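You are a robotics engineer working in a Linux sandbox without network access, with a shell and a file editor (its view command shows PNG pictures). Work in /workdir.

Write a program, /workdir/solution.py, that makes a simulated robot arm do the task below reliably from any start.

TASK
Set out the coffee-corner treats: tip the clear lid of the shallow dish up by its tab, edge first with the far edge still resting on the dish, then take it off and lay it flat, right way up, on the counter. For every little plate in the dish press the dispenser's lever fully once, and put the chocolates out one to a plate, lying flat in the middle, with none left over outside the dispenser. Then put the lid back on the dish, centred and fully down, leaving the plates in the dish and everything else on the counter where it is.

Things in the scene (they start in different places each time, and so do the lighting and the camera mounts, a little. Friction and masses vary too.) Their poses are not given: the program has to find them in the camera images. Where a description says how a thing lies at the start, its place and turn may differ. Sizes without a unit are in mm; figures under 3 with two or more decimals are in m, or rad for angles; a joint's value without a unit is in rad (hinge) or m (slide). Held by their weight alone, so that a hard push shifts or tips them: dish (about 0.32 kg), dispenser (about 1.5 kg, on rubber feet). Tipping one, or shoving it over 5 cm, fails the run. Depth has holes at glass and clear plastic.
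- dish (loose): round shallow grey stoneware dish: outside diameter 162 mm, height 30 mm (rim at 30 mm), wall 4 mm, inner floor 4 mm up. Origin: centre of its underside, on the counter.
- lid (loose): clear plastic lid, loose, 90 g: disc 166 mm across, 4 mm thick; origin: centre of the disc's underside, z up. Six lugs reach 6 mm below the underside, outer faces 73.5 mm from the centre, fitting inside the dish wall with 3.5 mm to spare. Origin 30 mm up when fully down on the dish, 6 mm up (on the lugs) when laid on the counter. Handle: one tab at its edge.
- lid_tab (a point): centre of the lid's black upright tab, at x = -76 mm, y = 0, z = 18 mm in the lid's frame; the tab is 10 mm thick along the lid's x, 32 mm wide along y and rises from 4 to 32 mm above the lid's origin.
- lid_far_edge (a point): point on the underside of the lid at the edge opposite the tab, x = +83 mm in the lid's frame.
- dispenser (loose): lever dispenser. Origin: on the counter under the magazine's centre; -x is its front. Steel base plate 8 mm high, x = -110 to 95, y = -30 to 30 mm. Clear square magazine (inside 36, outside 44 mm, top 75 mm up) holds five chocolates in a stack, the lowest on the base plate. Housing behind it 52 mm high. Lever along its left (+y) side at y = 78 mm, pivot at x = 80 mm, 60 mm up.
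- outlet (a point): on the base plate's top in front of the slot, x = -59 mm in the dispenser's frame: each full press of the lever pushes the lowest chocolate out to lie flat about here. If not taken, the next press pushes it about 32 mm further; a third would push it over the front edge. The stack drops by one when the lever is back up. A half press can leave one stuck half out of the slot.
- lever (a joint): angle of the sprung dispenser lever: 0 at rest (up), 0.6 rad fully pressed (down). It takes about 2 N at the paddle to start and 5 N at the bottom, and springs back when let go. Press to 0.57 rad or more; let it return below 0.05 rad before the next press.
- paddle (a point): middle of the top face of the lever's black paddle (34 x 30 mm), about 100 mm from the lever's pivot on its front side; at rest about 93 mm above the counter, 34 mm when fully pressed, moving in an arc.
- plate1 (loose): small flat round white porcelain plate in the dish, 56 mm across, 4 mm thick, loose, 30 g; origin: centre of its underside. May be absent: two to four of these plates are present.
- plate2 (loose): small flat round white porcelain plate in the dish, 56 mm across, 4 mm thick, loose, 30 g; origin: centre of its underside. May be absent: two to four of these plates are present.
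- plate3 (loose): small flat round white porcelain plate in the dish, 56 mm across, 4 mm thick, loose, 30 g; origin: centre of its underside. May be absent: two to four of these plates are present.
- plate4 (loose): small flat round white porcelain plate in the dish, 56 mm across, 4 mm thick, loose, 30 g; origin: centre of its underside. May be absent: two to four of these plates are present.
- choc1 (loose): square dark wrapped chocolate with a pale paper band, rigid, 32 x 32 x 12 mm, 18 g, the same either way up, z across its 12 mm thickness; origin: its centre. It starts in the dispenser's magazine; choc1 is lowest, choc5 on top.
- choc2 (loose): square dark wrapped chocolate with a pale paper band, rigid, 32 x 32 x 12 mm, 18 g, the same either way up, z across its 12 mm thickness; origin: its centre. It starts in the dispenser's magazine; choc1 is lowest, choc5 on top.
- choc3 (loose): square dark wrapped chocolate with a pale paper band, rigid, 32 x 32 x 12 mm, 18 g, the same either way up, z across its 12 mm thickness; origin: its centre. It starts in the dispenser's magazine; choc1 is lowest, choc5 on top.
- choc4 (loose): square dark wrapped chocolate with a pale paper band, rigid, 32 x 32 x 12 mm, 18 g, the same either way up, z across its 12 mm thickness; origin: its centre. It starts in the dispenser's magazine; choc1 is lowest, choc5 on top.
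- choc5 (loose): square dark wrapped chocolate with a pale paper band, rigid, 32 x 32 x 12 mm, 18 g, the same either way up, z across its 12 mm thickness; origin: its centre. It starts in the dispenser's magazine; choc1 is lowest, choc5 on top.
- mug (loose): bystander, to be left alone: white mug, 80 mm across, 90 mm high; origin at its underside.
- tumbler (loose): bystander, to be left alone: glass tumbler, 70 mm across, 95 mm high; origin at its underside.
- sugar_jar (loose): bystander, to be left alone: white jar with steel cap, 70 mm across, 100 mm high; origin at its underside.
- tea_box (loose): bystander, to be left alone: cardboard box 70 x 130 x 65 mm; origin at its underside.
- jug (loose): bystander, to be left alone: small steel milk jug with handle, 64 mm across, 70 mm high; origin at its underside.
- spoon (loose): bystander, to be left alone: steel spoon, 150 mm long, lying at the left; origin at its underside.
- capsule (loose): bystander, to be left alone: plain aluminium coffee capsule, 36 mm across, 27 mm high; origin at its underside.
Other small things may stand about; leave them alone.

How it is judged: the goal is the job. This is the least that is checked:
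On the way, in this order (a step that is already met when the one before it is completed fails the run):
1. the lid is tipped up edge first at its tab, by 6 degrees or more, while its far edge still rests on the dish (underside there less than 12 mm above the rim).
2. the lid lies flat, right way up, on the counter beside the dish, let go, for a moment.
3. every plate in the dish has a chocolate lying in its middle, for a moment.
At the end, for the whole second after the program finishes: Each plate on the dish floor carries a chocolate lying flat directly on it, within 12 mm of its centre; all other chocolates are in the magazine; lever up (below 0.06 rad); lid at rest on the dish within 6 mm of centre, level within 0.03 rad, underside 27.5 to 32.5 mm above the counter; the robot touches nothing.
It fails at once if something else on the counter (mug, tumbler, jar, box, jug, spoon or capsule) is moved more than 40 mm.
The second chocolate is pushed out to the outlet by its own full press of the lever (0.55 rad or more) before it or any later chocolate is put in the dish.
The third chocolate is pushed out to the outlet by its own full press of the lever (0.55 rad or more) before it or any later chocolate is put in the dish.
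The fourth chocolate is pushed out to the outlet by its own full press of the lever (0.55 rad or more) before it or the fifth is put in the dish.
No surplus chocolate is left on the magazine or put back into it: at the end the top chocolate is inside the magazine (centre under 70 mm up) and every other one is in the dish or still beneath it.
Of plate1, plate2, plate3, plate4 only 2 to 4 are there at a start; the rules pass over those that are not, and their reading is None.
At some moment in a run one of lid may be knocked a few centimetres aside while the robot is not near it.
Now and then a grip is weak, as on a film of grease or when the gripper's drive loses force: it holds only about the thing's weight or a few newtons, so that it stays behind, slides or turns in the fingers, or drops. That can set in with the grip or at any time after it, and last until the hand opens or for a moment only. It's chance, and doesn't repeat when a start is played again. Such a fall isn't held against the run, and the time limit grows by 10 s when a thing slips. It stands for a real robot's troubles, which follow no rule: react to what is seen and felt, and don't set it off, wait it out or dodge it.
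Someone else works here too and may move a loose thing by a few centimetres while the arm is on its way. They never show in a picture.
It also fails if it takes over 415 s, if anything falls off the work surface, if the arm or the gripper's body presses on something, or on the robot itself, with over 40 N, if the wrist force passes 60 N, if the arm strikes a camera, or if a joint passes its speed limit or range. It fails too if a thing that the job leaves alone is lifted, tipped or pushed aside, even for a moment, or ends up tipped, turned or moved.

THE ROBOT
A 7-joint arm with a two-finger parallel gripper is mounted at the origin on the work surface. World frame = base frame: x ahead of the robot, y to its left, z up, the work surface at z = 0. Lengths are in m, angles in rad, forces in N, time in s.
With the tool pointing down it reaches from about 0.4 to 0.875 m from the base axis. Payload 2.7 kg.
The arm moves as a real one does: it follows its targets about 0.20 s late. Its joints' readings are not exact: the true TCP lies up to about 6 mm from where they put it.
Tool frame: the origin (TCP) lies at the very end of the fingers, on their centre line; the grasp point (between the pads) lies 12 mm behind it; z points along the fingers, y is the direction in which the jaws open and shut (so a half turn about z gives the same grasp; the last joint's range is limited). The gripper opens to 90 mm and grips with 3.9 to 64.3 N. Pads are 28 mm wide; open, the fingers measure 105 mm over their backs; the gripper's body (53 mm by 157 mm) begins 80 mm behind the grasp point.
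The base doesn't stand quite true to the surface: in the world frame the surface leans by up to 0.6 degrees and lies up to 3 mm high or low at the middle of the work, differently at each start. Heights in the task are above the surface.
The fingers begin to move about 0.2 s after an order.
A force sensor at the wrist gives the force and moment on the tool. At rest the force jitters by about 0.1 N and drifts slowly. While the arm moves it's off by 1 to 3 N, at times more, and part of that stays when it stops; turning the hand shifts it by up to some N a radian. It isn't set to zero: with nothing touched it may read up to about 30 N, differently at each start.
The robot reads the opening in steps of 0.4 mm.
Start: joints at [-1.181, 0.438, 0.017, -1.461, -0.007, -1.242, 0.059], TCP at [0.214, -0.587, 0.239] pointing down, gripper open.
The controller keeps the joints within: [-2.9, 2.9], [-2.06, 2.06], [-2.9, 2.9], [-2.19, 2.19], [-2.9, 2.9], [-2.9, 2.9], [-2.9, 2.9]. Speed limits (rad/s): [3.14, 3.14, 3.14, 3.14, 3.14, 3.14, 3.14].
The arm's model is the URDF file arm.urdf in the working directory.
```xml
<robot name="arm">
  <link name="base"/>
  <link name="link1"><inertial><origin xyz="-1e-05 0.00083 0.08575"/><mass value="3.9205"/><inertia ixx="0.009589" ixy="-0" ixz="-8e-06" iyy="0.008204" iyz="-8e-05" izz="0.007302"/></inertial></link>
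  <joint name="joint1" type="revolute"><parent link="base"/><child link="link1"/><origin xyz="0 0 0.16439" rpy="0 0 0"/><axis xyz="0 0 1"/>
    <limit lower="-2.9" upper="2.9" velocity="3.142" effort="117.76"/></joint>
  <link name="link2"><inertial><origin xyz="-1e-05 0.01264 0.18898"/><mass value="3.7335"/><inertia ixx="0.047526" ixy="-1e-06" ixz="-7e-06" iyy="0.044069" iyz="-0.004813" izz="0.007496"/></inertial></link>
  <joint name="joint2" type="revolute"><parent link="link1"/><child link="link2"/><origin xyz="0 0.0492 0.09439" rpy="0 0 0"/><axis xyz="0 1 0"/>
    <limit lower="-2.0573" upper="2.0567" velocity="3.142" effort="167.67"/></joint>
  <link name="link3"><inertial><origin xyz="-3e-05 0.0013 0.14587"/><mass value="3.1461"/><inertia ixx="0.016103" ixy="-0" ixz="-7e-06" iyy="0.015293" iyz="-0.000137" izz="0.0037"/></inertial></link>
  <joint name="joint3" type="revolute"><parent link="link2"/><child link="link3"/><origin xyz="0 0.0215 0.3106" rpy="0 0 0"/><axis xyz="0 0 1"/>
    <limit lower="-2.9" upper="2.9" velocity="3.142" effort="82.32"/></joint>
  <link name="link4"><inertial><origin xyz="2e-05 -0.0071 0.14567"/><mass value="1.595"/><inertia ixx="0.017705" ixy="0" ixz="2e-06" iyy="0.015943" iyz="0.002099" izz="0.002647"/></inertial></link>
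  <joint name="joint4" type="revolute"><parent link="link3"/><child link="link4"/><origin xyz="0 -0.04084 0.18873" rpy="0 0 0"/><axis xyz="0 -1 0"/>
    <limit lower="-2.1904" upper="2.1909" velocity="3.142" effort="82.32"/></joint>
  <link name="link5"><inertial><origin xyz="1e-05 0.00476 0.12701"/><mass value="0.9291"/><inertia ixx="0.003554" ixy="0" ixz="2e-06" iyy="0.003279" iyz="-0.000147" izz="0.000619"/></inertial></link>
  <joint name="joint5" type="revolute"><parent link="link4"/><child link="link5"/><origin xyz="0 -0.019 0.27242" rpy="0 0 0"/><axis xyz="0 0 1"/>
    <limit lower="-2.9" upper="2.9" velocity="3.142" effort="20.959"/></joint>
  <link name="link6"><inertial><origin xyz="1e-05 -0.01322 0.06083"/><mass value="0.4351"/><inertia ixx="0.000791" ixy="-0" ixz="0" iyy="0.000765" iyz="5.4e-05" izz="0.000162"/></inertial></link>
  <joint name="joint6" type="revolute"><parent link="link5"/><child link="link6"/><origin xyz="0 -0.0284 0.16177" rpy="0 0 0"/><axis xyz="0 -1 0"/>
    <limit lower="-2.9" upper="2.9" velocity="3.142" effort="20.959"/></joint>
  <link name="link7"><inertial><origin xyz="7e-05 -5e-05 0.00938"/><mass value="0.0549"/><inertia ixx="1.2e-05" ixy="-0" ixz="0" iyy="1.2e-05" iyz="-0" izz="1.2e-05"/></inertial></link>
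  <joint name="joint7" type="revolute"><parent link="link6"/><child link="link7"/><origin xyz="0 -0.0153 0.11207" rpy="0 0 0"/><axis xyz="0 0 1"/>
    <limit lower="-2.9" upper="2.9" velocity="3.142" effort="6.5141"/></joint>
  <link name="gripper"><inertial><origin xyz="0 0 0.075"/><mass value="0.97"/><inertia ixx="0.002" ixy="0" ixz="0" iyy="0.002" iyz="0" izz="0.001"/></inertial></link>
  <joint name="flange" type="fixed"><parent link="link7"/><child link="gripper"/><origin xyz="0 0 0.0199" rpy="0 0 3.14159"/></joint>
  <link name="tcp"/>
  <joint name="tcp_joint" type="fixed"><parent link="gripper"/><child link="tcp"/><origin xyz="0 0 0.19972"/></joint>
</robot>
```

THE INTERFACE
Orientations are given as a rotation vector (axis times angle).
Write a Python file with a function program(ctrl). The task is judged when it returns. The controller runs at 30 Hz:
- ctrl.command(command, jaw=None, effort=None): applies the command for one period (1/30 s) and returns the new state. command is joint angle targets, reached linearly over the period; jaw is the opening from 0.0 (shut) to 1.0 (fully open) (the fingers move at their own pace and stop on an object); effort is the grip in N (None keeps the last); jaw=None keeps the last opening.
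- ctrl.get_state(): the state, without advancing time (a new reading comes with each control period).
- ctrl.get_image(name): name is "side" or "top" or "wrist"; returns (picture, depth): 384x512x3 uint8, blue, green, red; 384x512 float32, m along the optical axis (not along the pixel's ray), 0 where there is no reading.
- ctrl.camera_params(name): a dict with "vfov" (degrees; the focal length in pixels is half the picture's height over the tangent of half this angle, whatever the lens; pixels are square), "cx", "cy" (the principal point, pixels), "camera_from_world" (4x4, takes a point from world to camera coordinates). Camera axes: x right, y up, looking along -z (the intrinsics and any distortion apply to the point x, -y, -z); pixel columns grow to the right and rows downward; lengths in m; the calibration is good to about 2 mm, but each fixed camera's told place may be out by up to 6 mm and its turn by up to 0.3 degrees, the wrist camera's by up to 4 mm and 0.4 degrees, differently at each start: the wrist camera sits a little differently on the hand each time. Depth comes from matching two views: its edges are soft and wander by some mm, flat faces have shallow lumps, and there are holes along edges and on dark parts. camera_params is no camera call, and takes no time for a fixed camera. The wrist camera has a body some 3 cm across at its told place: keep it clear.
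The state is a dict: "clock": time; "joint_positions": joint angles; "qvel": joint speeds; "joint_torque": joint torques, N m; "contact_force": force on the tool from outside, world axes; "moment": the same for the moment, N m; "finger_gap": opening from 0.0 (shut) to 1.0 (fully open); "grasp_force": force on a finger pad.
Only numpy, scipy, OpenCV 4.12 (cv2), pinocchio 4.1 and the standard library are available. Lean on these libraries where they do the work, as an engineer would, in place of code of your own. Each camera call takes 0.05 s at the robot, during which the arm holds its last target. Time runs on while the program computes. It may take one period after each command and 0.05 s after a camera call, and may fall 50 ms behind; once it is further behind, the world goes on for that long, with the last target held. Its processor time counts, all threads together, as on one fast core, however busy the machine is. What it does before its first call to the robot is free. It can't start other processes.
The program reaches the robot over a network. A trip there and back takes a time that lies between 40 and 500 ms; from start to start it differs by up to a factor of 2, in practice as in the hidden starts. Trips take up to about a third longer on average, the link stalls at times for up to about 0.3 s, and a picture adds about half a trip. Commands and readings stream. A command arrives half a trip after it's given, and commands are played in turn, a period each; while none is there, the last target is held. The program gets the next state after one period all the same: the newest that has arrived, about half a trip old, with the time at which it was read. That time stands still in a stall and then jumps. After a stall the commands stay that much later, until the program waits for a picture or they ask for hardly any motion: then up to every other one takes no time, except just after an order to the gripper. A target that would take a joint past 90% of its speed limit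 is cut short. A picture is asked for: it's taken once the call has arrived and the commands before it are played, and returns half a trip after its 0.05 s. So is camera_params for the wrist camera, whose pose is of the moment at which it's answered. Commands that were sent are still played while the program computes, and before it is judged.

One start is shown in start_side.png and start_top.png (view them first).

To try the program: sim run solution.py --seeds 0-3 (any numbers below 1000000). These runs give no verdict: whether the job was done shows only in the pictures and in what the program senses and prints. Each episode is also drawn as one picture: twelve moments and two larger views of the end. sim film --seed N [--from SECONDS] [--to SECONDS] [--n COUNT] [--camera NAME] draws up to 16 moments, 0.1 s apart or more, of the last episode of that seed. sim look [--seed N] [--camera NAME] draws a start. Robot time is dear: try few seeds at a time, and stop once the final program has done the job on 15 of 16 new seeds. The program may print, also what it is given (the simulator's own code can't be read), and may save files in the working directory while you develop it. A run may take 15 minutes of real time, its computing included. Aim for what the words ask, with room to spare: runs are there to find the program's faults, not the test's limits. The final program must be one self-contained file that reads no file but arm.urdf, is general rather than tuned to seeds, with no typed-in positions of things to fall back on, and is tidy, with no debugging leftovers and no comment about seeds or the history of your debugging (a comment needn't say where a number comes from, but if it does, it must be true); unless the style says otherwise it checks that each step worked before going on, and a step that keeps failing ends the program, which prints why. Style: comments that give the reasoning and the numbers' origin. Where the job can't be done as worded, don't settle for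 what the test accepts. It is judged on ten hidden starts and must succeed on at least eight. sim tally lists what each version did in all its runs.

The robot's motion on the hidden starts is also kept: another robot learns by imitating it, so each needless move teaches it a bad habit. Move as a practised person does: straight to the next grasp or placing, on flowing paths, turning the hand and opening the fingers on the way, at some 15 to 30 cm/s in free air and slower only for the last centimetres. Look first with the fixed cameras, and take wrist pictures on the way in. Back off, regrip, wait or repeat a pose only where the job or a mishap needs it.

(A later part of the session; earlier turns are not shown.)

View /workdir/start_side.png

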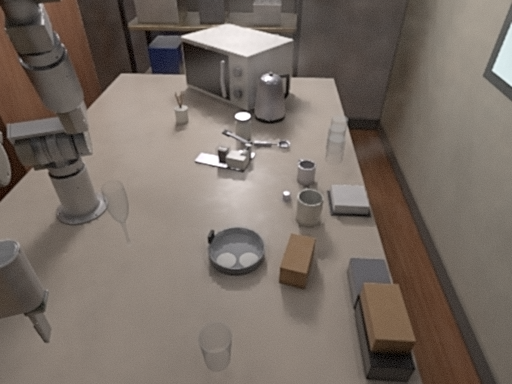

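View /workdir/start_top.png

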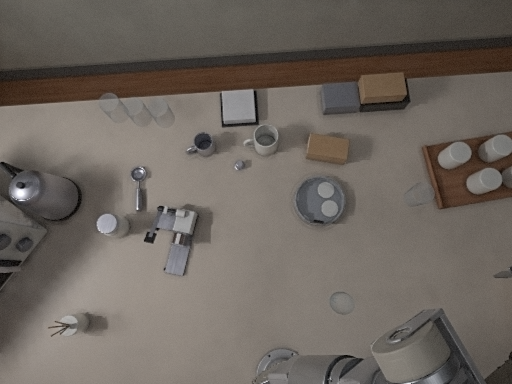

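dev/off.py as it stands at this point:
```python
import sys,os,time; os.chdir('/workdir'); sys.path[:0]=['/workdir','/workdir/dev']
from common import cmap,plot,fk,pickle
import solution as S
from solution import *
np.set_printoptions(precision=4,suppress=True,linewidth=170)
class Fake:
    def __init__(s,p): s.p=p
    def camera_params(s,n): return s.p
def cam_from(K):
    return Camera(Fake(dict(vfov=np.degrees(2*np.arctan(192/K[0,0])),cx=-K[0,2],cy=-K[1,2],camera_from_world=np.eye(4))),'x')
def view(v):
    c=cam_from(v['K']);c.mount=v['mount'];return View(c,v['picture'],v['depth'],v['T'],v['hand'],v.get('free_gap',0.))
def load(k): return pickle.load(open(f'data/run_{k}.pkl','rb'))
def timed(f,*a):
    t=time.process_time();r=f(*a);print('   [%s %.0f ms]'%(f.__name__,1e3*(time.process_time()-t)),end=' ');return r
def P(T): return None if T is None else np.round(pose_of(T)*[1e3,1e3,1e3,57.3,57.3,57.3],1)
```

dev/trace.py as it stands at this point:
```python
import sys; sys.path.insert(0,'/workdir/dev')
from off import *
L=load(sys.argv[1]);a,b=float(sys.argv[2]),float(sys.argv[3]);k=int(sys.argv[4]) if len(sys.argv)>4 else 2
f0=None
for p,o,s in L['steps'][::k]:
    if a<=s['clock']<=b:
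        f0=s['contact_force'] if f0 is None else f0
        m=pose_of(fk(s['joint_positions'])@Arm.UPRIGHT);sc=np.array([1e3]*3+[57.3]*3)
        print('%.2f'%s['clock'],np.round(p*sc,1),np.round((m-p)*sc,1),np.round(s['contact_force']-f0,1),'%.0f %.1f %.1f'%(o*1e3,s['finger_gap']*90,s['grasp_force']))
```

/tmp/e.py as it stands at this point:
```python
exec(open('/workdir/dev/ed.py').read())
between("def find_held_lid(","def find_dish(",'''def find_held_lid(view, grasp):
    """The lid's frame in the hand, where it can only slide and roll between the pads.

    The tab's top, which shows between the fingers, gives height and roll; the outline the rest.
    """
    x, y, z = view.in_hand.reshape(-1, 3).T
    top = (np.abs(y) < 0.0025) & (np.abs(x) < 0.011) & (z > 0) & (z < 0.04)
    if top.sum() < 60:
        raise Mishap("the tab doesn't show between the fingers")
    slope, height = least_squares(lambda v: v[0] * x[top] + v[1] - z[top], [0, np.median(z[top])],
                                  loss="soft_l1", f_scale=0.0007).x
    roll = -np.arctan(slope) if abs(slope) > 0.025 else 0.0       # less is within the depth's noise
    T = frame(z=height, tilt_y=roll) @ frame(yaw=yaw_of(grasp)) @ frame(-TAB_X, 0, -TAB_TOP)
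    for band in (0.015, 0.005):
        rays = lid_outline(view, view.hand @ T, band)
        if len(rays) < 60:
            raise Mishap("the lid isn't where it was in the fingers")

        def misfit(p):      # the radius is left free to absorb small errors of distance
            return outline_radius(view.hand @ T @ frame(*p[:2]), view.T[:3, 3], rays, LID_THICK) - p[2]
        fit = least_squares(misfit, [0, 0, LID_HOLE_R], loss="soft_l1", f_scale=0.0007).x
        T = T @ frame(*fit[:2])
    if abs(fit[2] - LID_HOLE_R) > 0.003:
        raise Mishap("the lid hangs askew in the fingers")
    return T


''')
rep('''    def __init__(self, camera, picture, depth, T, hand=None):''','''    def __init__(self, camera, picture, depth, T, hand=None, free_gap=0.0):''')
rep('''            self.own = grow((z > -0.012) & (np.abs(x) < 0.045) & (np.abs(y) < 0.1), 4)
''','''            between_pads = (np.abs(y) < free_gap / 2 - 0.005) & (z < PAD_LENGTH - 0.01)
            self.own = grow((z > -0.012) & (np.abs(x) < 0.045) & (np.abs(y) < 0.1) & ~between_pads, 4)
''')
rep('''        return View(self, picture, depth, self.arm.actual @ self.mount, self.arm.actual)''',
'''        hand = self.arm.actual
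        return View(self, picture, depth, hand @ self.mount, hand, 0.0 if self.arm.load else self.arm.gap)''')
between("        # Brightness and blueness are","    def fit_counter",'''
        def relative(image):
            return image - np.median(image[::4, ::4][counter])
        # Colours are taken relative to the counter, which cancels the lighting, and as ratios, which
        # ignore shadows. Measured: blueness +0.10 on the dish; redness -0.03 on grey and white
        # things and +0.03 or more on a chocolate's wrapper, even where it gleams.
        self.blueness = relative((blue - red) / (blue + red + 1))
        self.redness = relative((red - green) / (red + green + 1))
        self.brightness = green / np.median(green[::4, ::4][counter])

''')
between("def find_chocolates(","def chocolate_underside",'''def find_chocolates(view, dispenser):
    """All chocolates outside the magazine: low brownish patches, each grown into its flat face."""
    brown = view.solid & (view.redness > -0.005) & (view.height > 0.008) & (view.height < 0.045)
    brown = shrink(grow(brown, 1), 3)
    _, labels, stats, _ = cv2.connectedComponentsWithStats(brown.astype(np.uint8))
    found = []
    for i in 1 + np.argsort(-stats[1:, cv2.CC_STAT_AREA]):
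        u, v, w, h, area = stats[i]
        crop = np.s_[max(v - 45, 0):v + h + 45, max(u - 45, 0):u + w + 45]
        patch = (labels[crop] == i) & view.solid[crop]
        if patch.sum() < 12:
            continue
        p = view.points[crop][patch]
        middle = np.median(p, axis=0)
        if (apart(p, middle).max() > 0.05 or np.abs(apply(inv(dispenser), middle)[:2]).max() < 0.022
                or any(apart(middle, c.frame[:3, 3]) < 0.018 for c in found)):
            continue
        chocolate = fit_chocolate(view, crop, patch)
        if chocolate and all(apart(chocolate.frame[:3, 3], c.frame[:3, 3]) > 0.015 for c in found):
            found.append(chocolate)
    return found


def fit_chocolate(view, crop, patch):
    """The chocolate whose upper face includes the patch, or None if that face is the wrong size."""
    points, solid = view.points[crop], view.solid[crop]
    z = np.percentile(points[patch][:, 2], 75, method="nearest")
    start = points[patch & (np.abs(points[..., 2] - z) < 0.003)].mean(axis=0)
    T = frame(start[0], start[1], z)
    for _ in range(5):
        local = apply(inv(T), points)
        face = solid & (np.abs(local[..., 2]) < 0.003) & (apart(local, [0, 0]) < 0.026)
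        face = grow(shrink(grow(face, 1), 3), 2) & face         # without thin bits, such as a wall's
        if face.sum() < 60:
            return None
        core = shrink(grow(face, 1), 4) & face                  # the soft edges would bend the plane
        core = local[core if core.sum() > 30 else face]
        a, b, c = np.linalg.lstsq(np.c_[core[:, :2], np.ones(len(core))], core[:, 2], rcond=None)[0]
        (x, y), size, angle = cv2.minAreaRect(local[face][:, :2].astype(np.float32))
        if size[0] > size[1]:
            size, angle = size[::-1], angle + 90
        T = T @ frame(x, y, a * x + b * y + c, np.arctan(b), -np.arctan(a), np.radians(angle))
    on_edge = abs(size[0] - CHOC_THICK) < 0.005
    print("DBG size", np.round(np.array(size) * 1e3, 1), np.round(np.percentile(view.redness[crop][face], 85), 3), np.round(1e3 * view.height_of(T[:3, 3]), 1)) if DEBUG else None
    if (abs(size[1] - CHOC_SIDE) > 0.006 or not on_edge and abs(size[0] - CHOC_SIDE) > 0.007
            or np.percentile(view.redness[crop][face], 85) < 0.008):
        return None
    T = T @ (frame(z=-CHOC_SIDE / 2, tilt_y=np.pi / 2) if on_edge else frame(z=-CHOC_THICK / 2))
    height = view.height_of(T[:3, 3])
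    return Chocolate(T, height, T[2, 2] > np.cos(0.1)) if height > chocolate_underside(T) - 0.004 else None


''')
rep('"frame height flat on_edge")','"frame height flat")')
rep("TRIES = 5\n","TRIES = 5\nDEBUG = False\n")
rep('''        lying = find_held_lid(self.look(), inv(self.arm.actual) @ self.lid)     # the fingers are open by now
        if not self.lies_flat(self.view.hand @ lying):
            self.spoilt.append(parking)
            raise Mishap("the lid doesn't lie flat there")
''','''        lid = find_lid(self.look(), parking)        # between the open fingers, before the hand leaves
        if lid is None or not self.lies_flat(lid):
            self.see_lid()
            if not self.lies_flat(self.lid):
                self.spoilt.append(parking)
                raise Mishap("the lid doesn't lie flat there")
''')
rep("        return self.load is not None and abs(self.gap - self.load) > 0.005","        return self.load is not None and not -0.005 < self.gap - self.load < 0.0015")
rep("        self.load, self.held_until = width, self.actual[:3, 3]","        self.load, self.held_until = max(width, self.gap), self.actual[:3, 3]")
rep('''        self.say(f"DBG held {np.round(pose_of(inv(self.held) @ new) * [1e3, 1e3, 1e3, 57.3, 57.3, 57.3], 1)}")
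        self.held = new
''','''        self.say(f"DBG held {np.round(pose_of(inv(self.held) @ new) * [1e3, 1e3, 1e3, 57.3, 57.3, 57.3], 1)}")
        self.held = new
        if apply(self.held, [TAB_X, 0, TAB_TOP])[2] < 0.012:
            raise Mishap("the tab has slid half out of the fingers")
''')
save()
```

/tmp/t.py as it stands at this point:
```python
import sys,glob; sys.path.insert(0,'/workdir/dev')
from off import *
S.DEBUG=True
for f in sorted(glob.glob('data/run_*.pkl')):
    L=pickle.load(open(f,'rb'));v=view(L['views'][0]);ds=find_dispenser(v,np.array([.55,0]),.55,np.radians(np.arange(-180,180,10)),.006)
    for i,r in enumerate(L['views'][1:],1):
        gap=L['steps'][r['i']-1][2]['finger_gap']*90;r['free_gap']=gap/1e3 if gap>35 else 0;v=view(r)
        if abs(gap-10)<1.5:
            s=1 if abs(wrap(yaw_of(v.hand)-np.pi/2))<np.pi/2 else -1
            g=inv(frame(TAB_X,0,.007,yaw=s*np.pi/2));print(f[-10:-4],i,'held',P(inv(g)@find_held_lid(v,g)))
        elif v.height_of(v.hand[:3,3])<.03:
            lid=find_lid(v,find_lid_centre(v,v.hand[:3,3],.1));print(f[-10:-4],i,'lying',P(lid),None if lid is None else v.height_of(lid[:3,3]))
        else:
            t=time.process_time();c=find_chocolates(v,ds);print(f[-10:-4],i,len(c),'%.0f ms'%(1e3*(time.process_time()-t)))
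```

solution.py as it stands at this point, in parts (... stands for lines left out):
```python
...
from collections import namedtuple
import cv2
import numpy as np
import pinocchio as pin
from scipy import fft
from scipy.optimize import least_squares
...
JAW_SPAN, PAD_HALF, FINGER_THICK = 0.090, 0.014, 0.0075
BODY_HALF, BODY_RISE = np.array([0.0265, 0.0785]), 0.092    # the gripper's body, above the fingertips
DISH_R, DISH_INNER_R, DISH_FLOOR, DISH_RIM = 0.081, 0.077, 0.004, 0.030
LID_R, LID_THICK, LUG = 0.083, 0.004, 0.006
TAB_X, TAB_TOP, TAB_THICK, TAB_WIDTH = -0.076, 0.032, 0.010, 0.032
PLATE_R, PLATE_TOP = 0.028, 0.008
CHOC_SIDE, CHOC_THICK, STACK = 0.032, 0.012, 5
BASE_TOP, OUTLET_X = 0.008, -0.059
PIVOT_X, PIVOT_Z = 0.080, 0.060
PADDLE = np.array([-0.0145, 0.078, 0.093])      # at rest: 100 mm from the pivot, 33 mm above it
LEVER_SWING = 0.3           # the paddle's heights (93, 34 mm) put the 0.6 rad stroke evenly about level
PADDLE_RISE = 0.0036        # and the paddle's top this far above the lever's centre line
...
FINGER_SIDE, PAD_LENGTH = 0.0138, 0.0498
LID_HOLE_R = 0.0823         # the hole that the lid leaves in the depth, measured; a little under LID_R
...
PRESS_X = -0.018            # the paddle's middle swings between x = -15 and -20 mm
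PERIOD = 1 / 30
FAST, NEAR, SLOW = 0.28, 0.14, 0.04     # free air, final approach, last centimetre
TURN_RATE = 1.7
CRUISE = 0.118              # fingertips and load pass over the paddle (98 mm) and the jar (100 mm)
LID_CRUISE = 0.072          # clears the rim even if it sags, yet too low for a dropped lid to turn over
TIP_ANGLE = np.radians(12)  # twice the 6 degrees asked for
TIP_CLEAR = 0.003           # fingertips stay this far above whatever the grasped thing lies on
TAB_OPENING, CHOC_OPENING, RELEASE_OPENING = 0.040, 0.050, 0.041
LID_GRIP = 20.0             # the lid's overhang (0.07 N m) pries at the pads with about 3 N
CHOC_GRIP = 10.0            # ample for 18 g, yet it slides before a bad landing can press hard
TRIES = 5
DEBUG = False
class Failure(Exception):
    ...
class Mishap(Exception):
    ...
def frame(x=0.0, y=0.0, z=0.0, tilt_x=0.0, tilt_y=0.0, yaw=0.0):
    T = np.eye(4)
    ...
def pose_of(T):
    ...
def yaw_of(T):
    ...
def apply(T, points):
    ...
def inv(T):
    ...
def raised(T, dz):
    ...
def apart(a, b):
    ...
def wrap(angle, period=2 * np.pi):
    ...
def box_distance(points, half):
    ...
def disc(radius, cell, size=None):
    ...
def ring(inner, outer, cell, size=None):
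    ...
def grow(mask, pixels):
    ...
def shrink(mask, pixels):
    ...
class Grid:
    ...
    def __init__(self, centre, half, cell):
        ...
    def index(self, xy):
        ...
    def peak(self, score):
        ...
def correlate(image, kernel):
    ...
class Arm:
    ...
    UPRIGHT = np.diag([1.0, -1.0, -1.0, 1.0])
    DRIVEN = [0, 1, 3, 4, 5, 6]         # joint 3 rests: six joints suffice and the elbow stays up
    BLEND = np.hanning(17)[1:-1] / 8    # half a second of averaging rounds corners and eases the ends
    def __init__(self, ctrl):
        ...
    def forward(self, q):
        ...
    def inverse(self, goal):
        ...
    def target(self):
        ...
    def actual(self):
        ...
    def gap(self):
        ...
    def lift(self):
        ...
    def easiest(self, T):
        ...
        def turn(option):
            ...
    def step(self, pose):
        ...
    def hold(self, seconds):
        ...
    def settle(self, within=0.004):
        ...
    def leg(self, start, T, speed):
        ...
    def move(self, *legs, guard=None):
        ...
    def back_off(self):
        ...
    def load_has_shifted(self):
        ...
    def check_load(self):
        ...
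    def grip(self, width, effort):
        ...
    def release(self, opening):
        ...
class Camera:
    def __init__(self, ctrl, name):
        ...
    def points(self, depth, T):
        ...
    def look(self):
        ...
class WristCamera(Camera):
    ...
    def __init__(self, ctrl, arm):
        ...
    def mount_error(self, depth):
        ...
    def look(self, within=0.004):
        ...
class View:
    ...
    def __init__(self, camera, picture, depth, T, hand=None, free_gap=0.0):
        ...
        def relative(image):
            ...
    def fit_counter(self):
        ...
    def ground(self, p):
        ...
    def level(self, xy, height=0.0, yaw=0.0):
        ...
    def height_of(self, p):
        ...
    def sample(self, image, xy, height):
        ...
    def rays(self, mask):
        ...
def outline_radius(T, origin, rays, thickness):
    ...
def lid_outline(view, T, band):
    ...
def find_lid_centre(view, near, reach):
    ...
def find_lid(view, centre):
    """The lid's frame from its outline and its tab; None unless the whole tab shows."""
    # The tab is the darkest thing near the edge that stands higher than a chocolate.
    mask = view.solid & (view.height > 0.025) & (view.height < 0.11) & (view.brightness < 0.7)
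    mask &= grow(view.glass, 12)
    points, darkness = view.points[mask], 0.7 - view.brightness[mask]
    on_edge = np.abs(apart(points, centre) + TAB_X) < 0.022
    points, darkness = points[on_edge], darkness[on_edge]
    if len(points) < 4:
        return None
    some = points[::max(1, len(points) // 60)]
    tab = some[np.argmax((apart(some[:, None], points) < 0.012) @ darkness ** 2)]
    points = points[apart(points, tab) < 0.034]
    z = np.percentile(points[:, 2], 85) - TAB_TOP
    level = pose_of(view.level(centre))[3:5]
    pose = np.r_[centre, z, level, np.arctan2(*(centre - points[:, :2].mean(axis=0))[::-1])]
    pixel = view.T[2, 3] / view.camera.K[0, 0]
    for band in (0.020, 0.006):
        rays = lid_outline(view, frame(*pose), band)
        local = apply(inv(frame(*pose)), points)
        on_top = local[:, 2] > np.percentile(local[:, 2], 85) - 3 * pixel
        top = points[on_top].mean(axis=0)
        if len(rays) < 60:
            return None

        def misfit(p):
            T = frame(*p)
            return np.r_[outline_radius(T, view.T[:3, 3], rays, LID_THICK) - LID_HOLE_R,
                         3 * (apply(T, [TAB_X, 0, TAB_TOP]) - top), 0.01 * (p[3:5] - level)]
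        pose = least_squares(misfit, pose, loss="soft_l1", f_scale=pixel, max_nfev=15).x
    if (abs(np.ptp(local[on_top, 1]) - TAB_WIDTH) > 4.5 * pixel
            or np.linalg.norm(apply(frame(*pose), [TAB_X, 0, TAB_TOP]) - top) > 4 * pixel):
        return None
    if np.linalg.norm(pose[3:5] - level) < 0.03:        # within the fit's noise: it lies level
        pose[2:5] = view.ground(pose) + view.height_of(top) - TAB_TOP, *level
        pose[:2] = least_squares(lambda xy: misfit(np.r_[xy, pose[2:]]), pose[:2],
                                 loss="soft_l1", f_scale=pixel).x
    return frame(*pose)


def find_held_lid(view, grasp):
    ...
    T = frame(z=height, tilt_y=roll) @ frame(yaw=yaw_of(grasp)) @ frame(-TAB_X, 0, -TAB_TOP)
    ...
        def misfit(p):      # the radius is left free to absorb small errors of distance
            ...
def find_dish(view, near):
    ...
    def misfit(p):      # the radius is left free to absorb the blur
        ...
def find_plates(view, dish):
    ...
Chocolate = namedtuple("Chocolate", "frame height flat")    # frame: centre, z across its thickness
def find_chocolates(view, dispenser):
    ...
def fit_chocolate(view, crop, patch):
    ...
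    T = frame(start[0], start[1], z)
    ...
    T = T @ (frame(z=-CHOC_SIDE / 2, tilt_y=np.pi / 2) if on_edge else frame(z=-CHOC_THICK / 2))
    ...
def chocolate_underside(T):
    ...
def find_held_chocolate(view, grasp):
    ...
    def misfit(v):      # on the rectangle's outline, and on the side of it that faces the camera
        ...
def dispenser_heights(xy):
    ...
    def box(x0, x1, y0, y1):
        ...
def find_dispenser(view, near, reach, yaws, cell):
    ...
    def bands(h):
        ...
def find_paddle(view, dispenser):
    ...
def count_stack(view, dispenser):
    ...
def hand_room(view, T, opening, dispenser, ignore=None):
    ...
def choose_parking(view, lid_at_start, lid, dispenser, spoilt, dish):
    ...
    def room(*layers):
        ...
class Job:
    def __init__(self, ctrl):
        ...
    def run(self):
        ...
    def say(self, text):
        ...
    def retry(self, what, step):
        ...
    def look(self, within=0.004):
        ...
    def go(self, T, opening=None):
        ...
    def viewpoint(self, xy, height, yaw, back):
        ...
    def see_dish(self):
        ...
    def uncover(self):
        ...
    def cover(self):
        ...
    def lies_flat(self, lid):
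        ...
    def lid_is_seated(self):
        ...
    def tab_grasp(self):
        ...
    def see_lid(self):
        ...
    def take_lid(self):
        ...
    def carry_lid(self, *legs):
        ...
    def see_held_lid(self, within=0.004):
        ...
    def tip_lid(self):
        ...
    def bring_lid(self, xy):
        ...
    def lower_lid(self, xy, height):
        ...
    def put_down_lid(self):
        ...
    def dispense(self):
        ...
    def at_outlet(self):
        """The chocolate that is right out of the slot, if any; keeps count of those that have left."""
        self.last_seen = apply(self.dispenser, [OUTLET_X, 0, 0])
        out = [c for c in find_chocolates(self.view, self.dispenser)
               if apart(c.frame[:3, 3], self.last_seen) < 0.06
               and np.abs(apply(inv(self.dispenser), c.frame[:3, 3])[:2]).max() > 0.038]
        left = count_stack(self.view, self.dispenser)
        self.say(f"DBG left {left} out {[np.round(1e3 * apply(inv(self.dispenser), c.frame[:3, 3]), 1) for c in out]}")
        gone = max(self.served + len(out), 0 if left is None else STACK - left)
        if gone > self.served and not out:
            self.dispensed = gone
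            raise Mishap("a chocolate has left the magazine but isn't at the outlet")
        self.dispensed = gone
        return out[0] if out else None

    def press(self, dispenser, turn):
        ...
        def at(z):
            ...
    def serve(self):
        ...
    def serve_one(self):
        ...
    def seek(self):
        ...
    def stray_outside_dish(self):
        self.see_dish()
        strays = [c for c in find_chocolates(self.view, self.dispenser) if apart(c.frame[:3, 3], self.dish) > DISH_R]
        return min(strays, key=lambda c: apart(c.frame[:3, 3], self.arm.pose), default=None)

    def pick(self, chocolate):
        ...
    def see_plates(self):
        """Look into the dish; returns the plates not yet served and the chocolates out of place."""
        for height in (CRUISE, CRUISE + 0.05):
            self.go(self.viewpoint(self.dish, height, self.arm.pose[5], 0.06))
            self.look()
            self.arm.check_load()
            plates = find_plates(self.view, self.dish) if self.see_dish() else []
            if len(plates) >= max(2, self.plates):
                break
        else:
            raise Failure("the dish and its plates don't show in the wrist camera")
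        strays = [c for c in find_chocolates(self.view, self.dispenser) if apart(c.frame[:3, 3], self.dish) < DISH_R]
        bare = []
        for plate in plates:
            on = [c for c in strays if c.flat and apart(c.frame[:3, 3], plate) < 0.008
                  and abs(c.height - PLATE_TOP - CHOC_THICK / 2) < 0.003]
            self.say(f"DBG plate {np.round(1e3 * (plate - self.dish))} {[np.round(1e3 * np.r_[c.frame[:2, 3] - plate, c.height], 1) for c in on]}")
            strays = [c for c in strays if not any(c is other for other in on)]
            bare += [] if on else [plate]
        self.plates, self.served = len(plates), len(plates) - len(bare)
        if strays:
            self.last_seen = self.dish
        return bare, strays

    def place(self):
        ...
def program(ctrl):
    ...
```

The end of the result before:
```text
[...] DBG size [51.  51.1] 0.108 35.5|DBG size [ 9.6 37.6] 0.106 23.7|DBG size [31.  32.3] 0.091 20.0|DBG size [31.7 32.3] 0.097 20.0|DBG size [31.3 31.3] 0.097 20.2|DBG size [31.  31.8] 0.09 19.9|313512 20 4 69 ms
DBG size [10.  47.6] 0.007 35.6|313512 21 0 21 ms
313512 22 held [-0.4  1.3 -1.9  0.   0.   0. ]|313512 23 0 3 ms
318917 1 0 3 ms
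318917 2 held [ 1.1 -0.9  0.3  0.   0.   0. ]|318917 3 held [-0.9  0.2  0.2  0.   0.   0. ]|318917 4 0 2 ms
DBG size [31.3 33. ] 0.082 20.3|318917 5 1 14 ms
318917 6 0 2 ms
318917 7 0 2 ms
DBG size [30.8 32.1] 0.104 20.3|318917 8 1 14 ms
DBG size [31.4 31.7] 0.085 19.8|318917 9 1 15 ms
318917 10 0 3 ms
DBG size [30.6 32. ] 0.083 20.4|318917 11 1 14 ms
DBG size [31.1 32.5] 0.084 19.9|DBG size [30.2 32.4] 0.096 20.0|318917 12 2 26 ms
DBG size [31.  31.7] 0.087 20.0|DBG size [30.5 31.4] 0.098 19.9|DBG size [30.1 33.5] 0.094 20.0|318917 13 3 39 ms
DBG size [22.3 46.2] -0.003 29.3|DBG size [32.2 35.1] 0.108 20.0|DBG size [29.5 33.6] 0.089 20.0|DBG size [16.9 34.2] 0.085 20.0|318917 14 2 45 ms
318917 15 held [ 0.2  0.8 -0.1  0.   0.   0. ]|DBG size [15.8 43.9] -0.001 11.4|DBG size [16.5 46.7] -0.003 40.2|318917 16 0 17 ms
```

```bash
cd /workdir; cat > /tmp/t.py <<'E'
import sys,glob; sys.path.insert(0,'/workdir/dev')
from off import *
I=[]
for k,i in ((309423,4),(310059,4),(310437,4)):
    r=load(k)['views'][i];r['free_gap']=.04;v=view(r);im=cmap(v.height,0,.06,r['depth']>0);im[v.own]=im[v.own]//3+100
    I.append(np.vstack([cv2.resize(x[180:310,200:330],None,fx=4,fy=4,interpolation=cv2.INTER_NEAREST) for x in (r['picture'],im)]))
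    print(find_lid_centre(v,v.hand[:3,3],.1),v.hand[:3,3])
cv2.imwrite('/tmp/a.png',np.hstack(I))
E
python3 /tmp/t.py
```

View /tmp/a.png

```text
[0.5219 0.1403] [0.4539 0.1723 0.012 ]
[ 0.5428 -0.016 ] [0.4828 0.028  0.0138]
[ 0.5396 -0.1002] [ 0.4676 -0.1162  0.0138]
```

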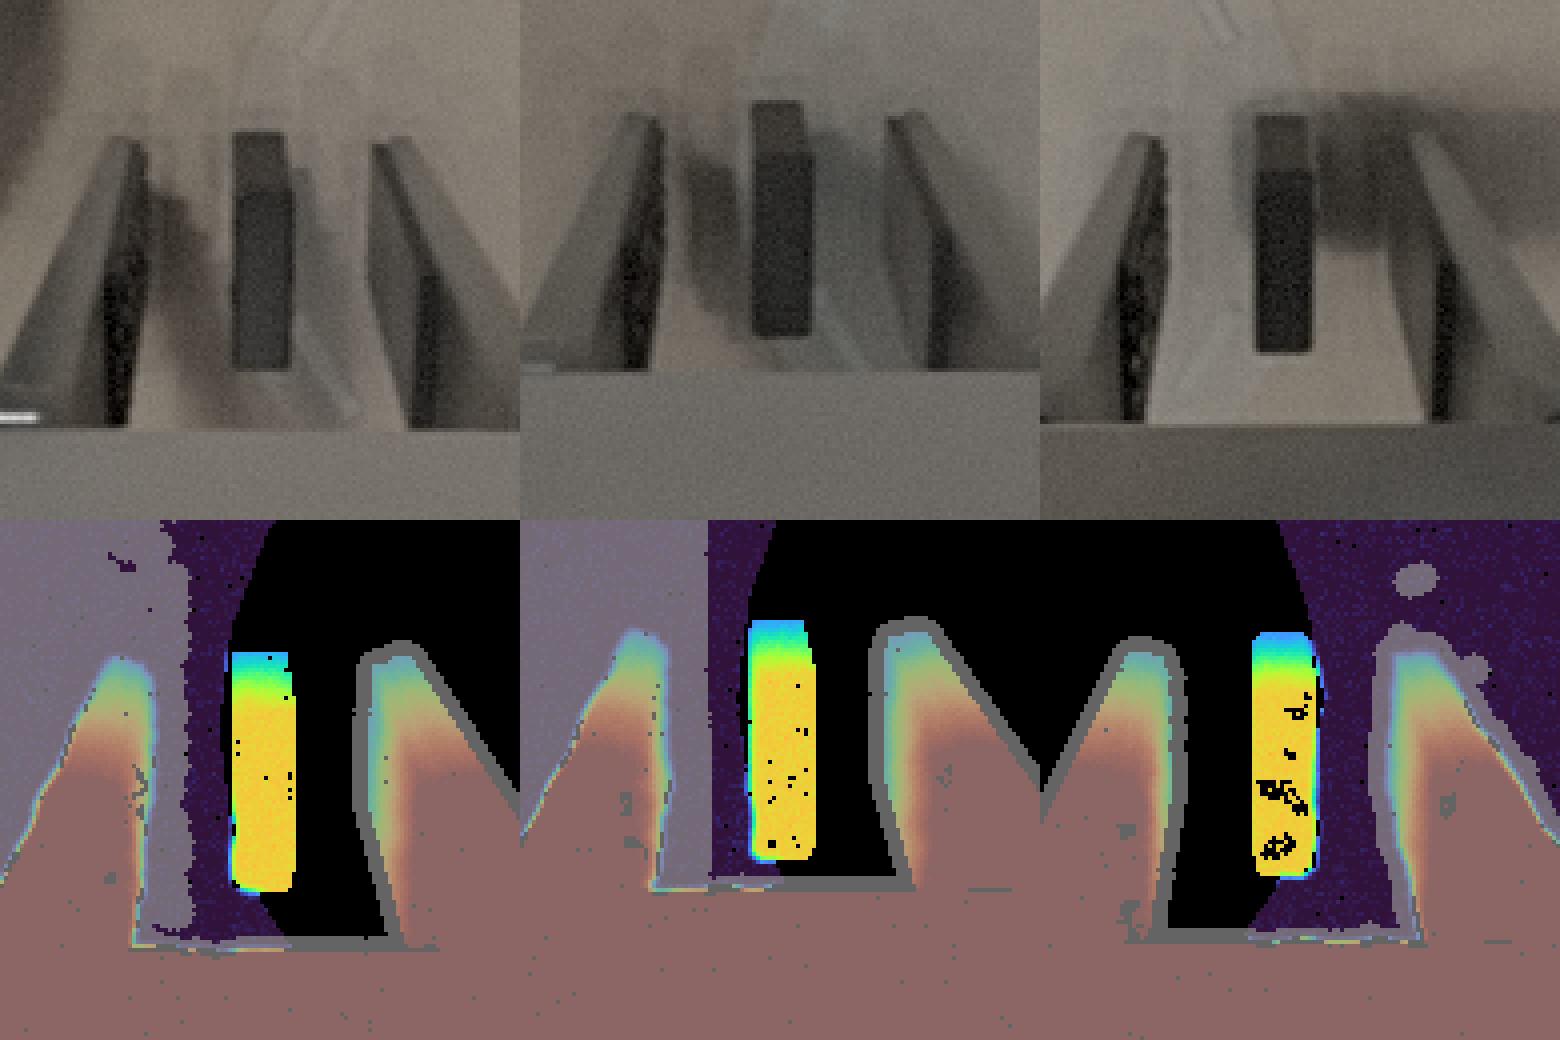

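```bash
cd /workdir; cat > /tmp/e.py <<'E'
exec(open('/workdir/dev/ed.py').read())
rep('''    if (abs(np.ptp(local[on_top, 1]) - TAB_WIDTH)''','''    print("DBG tab", np.round(1e3 * np.r_[np.ptp(local[on_top, 1]), apply(frame(*pose), [TAB_X, 0, TAB_TOP]) - top, pixel], 1), np.round(np.degrees(pose[3:5] - level), 1), on_top.sum()) if DEBUG else None
    if (abs(np.ptp(local[on_top, 1]) - TAB_WIDTH)''')
save()
E
python3 /tmp/e.py; cat > /tmp/t.py <<'E'
import sys,glob; sys.path.insert(0,'/workdir/dev')
from off import *
S.DEBUG=True
for f in sorted(glob.glob('data/run_*.pkl')):
    L=pickle.load(open(f,'rb'))
    for i,r in enumerate(L['views']):
        gap=L['steps'][r['i']-1][2]['finger_gap']*90 if i else 40
        if abs(gap-40)>.5: continue
        r['free_gap']=gap/1e3;v=view(r)
        c=find_lid_centre(v,v.hand[:3,3],.15) if i else find_lid_centre(v,np.array([.55,0]),.55)
        if c is None: continue
        print(f[-10:-4],i,end=' ');lid=find_lid(v,c);print('   ',P(lid),None if lid is None else round(1e3*v.height_of(lid[:3,3]),1))
E
OPENBLAS_NUM_THREADS=1 python3 /tmp/t.py | tr '\n' '|' | sed 's/|3/\n3/g'
```

```text
309423 0 DBG tab [32.9 -1.5  0.6  0.4  3.3] [ 6.4 -0.3] 28|    [389.1 304.7  26.7   6.7  -0.5 -30.8] 21.0
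309423 1 DBG tab [31.3 -0.1  0.  -0.2  1. ] [-0.2  0. ] 414|    [387.5 301.5  30.8   0.1  -0.4 -31.8] 29.7
309423 18 DBG tab [30.5  0.7 -0.2 -0.   1. ] [ 0.  -0.1] 337|    [556.8 103.8   5.7   0.1  -0.3 -32.3] 5.7
309423 20 DBG tab [31.4 -0.   0.  -0.1  1. ] [-0.2  0. ] 439|    [385.2 299.   31.4   0.1  -0.4 -32.8] 29.8
310059 0 DBG tab [32.9 -0.9  0.9  0.3  3.3] [ 1.3 -1.2] 32|    [572.7 275.2  21.9   1.4  -0.9 -44.4] 21.4
310059 1 DBG tab [31.1 -0.4  0.4  0.   1. ] [-0.5  0.6] 437|    [575.7 269.3  31.8  -0.4   0.3 -45.8] 29.5
310437 0 DBG tab [27.3 -1.1 -0.3  0.2  3.3] [-1.9  0.9] 18|    [ 474.9 -286.6   24.6   -1.8    1.4   19.4] 25.7
310437 1 DBG tab [31.  -0.5 -0.1  0.1  1. ] [0.3 0. ] 447|    [ 478.9 -296.7   29.4   -0.1    0.6   19.2] 29.8
313512 0 DBG tab [30.4 -0.1  0.   0.1  3.3] [-0.4 -1. ] 29|    [ 546.4 -322.2   27.3   -0.    -0.5   -1.8] 27.8
313512 1 DBG tab [31.3 -0.8  0.   0.2  1. ] [ 0.2 -0.4] 383|    [ 544.5 -321.3   25.4    0.1   -0.5   -0.9] 29.8
313512 5 DBG tab [31.3 -0.3  0.   0.1  1. ] [ 0.2 -0.5] 373|    [ 554.9 -106.3    3.5    0.    -0.7   -0.3] 5.8
313512 21 DBG tab [31.2 -1.4 -0.   0.3  1. ] [ 0.8 -0.4] 289|    [566.6 -55.1   2.4  -0.1  -0.7   0.3] 5.6
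313512 23 DBG tab [32.1 -0.9 -0.   0.3  1. ] [ 0.1 -0.4] 433|    [ 546.5 -321.6   25.8    0.    -0.5    0.6] 29.7
318917 0 DBG tab [34.  -0.1 -0.   0.1  3.2] [ 0.2 -0.3] 37|    [444.4 279.1  35.9   0.3   0.   23.3] 28.8
318917 1 DBG tab [31.3 -0.3 -0.1 -0.1  1. ] [-0.7 -0.2] 373|    [441.  275.2  32.9  -0.1   0.2  21.7] 29.6
318917 14 DBG tab [31.3 -0.7 -0.2  0.1  1. ] [0.1 0.1] 361|    [652.3 238.1   9.7   0.2  -0.4  24.2] 5.6
318917 16 DBG tab [31.3 -1.4 -0.2  0.1  1. ] [0.3 0.2] 396|    [441.6 274.3  34.6   0.3  -0.4  24.1] 29.4|
```

```bash
cd /workdir; cat > /tmp/e.py <<'E'
exec(open('/workdir/dev/ed.py').read())
rep("    if np.linalg.norm(pose[3:5] - level) < 0.03:        # within the fit's noise: it lies level","    if np.linalg.norm(pose[3:5] - level) < 30 * pixel:      # within the fit's noise: it lies level")
rep("TAB_WIDTH) > 4.5 * pixel","TAB_WIDTH) > 0.002 + 2.5 * pixel")
rep("- top) > 4 * pixel):","- top) > 0.002 + 2 * pixel):")
rep('''def find_chocolates(view, dispenser):
    """All chocolates outside the magazine: low brownish patches, each grown into its flat face."""''','''def find_chocolates(view, dispenser, near, reach):
    """Chocolates outside the magazine: low brownish patches, each grown into its flat face."""''')
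rep('''        if (apart(p, middle).max() > 0.05 or np.abs(apply(inv(dispenser), middle)[:2]).max() < 0.022
''','''        if (apart(middle, near) > reach or apart(p, middle).max() > 0.05
                or np.abs(apply(inv(dispenser), middle)[:2]).max() < 0.022
''')
between("    on_edge = abs(size[0] - CHOC_THICK) < 0.005","def chocolate_underside",'''    # Bits of a box or a wooden tray are brown too, but don't stand free like this.
    local = apply(inv(T), points[solid])
    around = np.abs(box_distance(local[:, :2], np.array(size) / 2) - 0.005) < 0.003
    stands_free = (around & (local[:, 2] < -0.004)).sum() >= 0.6 * around.sum()
    on_edge = abs(size[0] - CHOC_THICK) < 0.005
    print("DBG size", np.round(np.array(size) * 1e3, 1), np.round(np.percentile(view.redness[crop][face], 85), 3), np.round(1e3 * view.height_of(T[:3, 3]), 1), (around & (local[:, 2] < -0.004)).sum(), around.sum()) if DEBUG else None
    if (abs(size[1] - CHOC_SIDE) > 0.006 or not on_edge and abs(size[0] - CHOC_SIDE) > 0.007
            or not stands_free or T[2, 2] < 0.5 or np.percentile(view.redness[crop][face], 85) < 0.008):
        return None
    T = T @ (frame(z=-CHOC_SIDE / 2, tilt_y=np.pi / 2) if on_edge else frame(z=-CHOC_THICK / 2))
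    height = view.height_of(T[:3, 3])
    return Chocolate(T, height, T[2, 2] > np.cos(0.1)) if height > chocolate_underside(T) - 0.003 else None


''')
rep('''find_chocolates(self.view, self.dispenser)
               if apart(c.frame[:3, 3], self.last_seen) < 0.06
               and np.abs''','''find_chocolates(self.view, self.dispenser, self.last_seen, 0.07)
               if np.abs''')
rep("strays = [c for c in find_chocolates(self.view, self.dispenser) if apart(c.frame[:3, 3], self.dish) > DISH_R]",
"strays = [c for c in find_chocolates(self.view, self.dispenser, self.arm.pose, 0.3)\n                  if apart(c.frame[:3, 3], self.dish) > DISH_R]")
rep('''        strays = [c for c in find_chocolates(self.view, self.dispenser) if apart(c.frame[:3, 3], self.dish) < DISH_R]
        bare = []
''','''        strays, bare = find_chocolates(self.view, self.dispenser, self.dish, DISH_R), []
''')
save()
E
python3 /tmp/e.py; cat > /tmp/t.py <<'E'
import sys,glob; sys.path.insert(0,'/workdir/dev')
from off import *
S.DEBUG=True
for k,i in ((309423,4),(310059,4),(310437,4),(313512,4),(313512,7)):
    r=load(k)['views'][i];r['free_gap']=.04;v=view(r);lid=find_lid(v,find_lid_centre(v,v.hand[:3,3],.1));print(P(lid),None if lid is None else v.height_of(lid[:3,3]))
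S.DEBUG=False
for f in sorted(glob.glob('data/run_*.pkl')):
    L=pickle.load(open(f,'rb'));v=view(L['views'][0]);ds=find_dispenser(v,np.array([.55,0]),.55,np.radians(np.arange(-180,180,10)),.006)
    print(f,[len(find_chocolates(view(r),ds,r['hand'][:3,3],.3)) for r in L['views'][1:]])
E
OPENBLAS_NUM_THREADS=1 python3 /tmp/t.py; python3 dev/trace.py 313512 79.5 83.5 4
```

```text
DBG tab [32.  -1.2  0.2  0.1  0.7] [-0.1  0.2] 558
[517.4 131.2   5.4   0.1  -0.3 -32.1] 0.005865326022557424
DBG tab [32.3 -0.6  1.   0.1  0.7] [-0.1  0.3] 562
[535.9 -26.2   8.5  -0.4   0.5 -46.4] 0.005722876224389197
DBG tab [32.5 -1.2 -0.1  0.4  0.7] [-0.2  0.2] 477
[538.9 -91.7   5.   -0.2   0.5  20.2] 0.005772720942437776
DBG tab [ 7.7  1.4 -0.   0.2  0.7] [-0.2 -0.1] 79
None None
DBG tab [31.2 -1.3  0.   0.1  0.7] [ 0.8 -0.2] 471
[609.9 -51.3   3.5  -0.   -0.7  -1. ] 0.005829694522997198
data/run_309423.pkl [0, 0, 0, 0, 0, 1, 0, 0, 1, 1, 0, 1, 2, 0, 1, 3, 4, 4, 0, 0]
data/run_310059.pkl [0, 0, 0, 0, 0, 1, 1, 0, 0, 1, 1, 0, 0, 1, 1]
data/run_310437.pkl [0, 0, 0, 0, 0, 1, 1, 0, 1, 1, 1, 1, 0, 1, 1, 1]
data/run_313512.pkl [0, 0, 0, 0, 0, 0, 0, 0, 1, 0, 0, 1, 1, 0, 1, 2, 0, 1, 3, 4, 0, 0, 0]
data/run_318917.pkl [0, 0, 0, 0, 1, 0, 0, 1, 1, 0, 1, 2, 3, 2, 0, 0]
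79.61 [534.  -10.8  97.1   0.1  -0.4 -90.4] [ 3.1 -8.9 11.   0.1 -0.6  0.6] [0. 0. 0.] 40 40.1 0.0
79.74 [534.  -10.8  97.1   0.1  -0.4 -90.4] [ 2.5 -3.5  6.4  0.1 -0.5 -0. ] [ 0.1 -0.3 -0. ] 40 40.1 0.0
79.88 [534.  -10.8  97.1   0.1  -0.4 -90.4] [ 1.  -1.4  2.8  0.1 -0.2 -0.2] [ 0.3 -0.7  0. ] 40 40.1 0.0
80.34 [533.  -11.9  96.    0.1  -0.4 -90.3] [ 1.1  1.2  1.1  0.   0.  -0. ] [-0.1 -0.5 -0.1] 40 40.1 0.0
80.48 [525.5 -19.4  88.6   0.1  -0.5 -90.2] [ 8.5  8.7  8.4  0.1  0.1 -0.1] [-0.1 -0.5  0. ] 40 40.1 0.0
80.61 [509.9 -35.3  72.7   0.   -0.5 -90. ] [24.  24.5 24.   0.1  0.1 -0.3] [ 0.  -0.6  0.1] 40 40.1 0.0
80.74 [495.8 -49.6  53.8  -0.   -0.6 -89.8] [35.4 37.9 39.8  0.2  0.2 -0.3] [0.3 0.1 0.2] 40 40.1 0.0
80.88 [490.6 -55.   35.3  -0.1  -0.7 -89.8] [31.4 34.  48.4  0.1  0.2 -0.1] [ 0.2  0.7 -0. ] 40 40.1 0.0
81.01 [490.4 -55.4  20.6  -0.1  -0.7 -89.7] [18.  19.8 48.6  0.1  0.1 -0.1] [-0.5 -0.7  0.5] 40 40.1 0.0
81.14 [490.4 -55.5  12.5  -0.1  -0.7 -89.7] [ 6.7  8.5 39.3  0.   0.1 -0. ] [-1.2 -0.8  0. ] 40 40.1 0.0
81.28 [490.5 -55.5   9.3  -0.1  -0.7 -89.7] [ 1.4  3.3 25.4  0.   0.1  0. ] [-0.4 -0.8 -0.4] 40 40.1 0.0
81.41 [490.5 -55.5   8.5  -0.1  -0.7 -89.7] [ 0.   1.5 12.9  0.   0.1  0.1] [-0.6 -0.6 -0.6] 40 40.1 0.0
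81.54 [490.5 -55.5   8.5  -0.1  -0.7 -89.7] [-0.1  0.7  5.2  0.   0.   0. ] [ 0.1 -0.5 -0.4] 0 40.1 0.0
81.67 [490.5 -55.5   8.5  -0.1  -0.7 -89.7] [0.  0.3 1.8 0.  0.  0. ] [ 0.1 -0.5 -0.3] 0 40.1 0.0
81.81 [490.5 -55.5   8.5  -0.1  -0.7 -89.7] [ 0.1  0.1  0.7 -0.  -0.   0. ] [-0.1 -0.4 -0.1] 0 40.1 0.0
81.94 [490.5 -55.5   8.5  -0.1  -0.7 -89.7] [ 0.2  0.   0.4 -0.  -0.   0. ] [-0.1 -0.6 -0. ] 0 35.1 0.0
82.08 [490.5 -55.5   8.5  -0.1  -0.7 -89.7] [ 0.1  0.   0.2 -0.  -0.   0. ] [-0.1 -0.6  0.1] 0 20.2 0.0
82.21 [490.5 -55.5   8.5  -0.1  -0.7 -89.7] [ 0.  -0.   0.1 -0.  -0.   0. ] [-0.1 -0.7  0.9] 0 9.9 20.0
82.34 [490.5 -55.5  10.4  -0.1  -0.7 -89.7] [ 0.  -0.  -1.8 -0.  -0.   0. ] [-0.1 -0.7  0.7] 0 9.9 20.0
82.47 [490.5 -55.5  19.2  -0.1  -0.7 -89.7] [  0.   -0.  -10.7  -0.   -0.    0. ] [-0.  -0.7  0.5] 0 9.9 13.2
82.61 [490.5 -55.5  35.1  -0.1  -0.7 -89.7] [  0.    0.  -26.5  -0.   -0.    0. ] [ 0.  -0.6  0.4] 0 9.9 8.9
82.74 [490.5 -55.6  52.7  -0.1  -0.7 -89.7] [ -1.5   0.2 -43.6   0.    0.2   0. ] [-0.  -0.9 -1.3] 0 9.9 8.9
82.88 [490.1 -60.3  67.2  -0.1  -0.7 -89.7] [ -5.1   4.9 -49.4  -0.    0.7   0. ] [-0.4 -0.7 -1.5] 0 9.9 20.0
83.01 [488.8 -76.3  74.   -0.1  -0.7 -89.7] [ -1.3  20.5 -38.7  -0.1   0.4   0.1] [ 0.4 -0.1 -1.4] 0 9.9 20.0
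83.14 [ 486.8 -100.9   75.    -0.1   -0.7  -89.7] [  3.1  43.2 -21.5  -0.1   0.1   0.2] [ 0.6  0.  -0.8] 0 9.9 20.0
83.17 [ 484.7 -126.9   75.    -0.1   -0.7  -89.7] [  5.4  68.3 -18.5  -0.1   0.    0.2] [ 0.8  0.2 -1. ] 0 9.9 20.0
83.41 [ 482.6 -152.8   75.    -0.1   -0.7  -89.7] [ 6.3 71.8 -2.4 -0.1 -0.1  0.1] [ 0.6 -1.5 -1.4] 0 9.9 20.0
```

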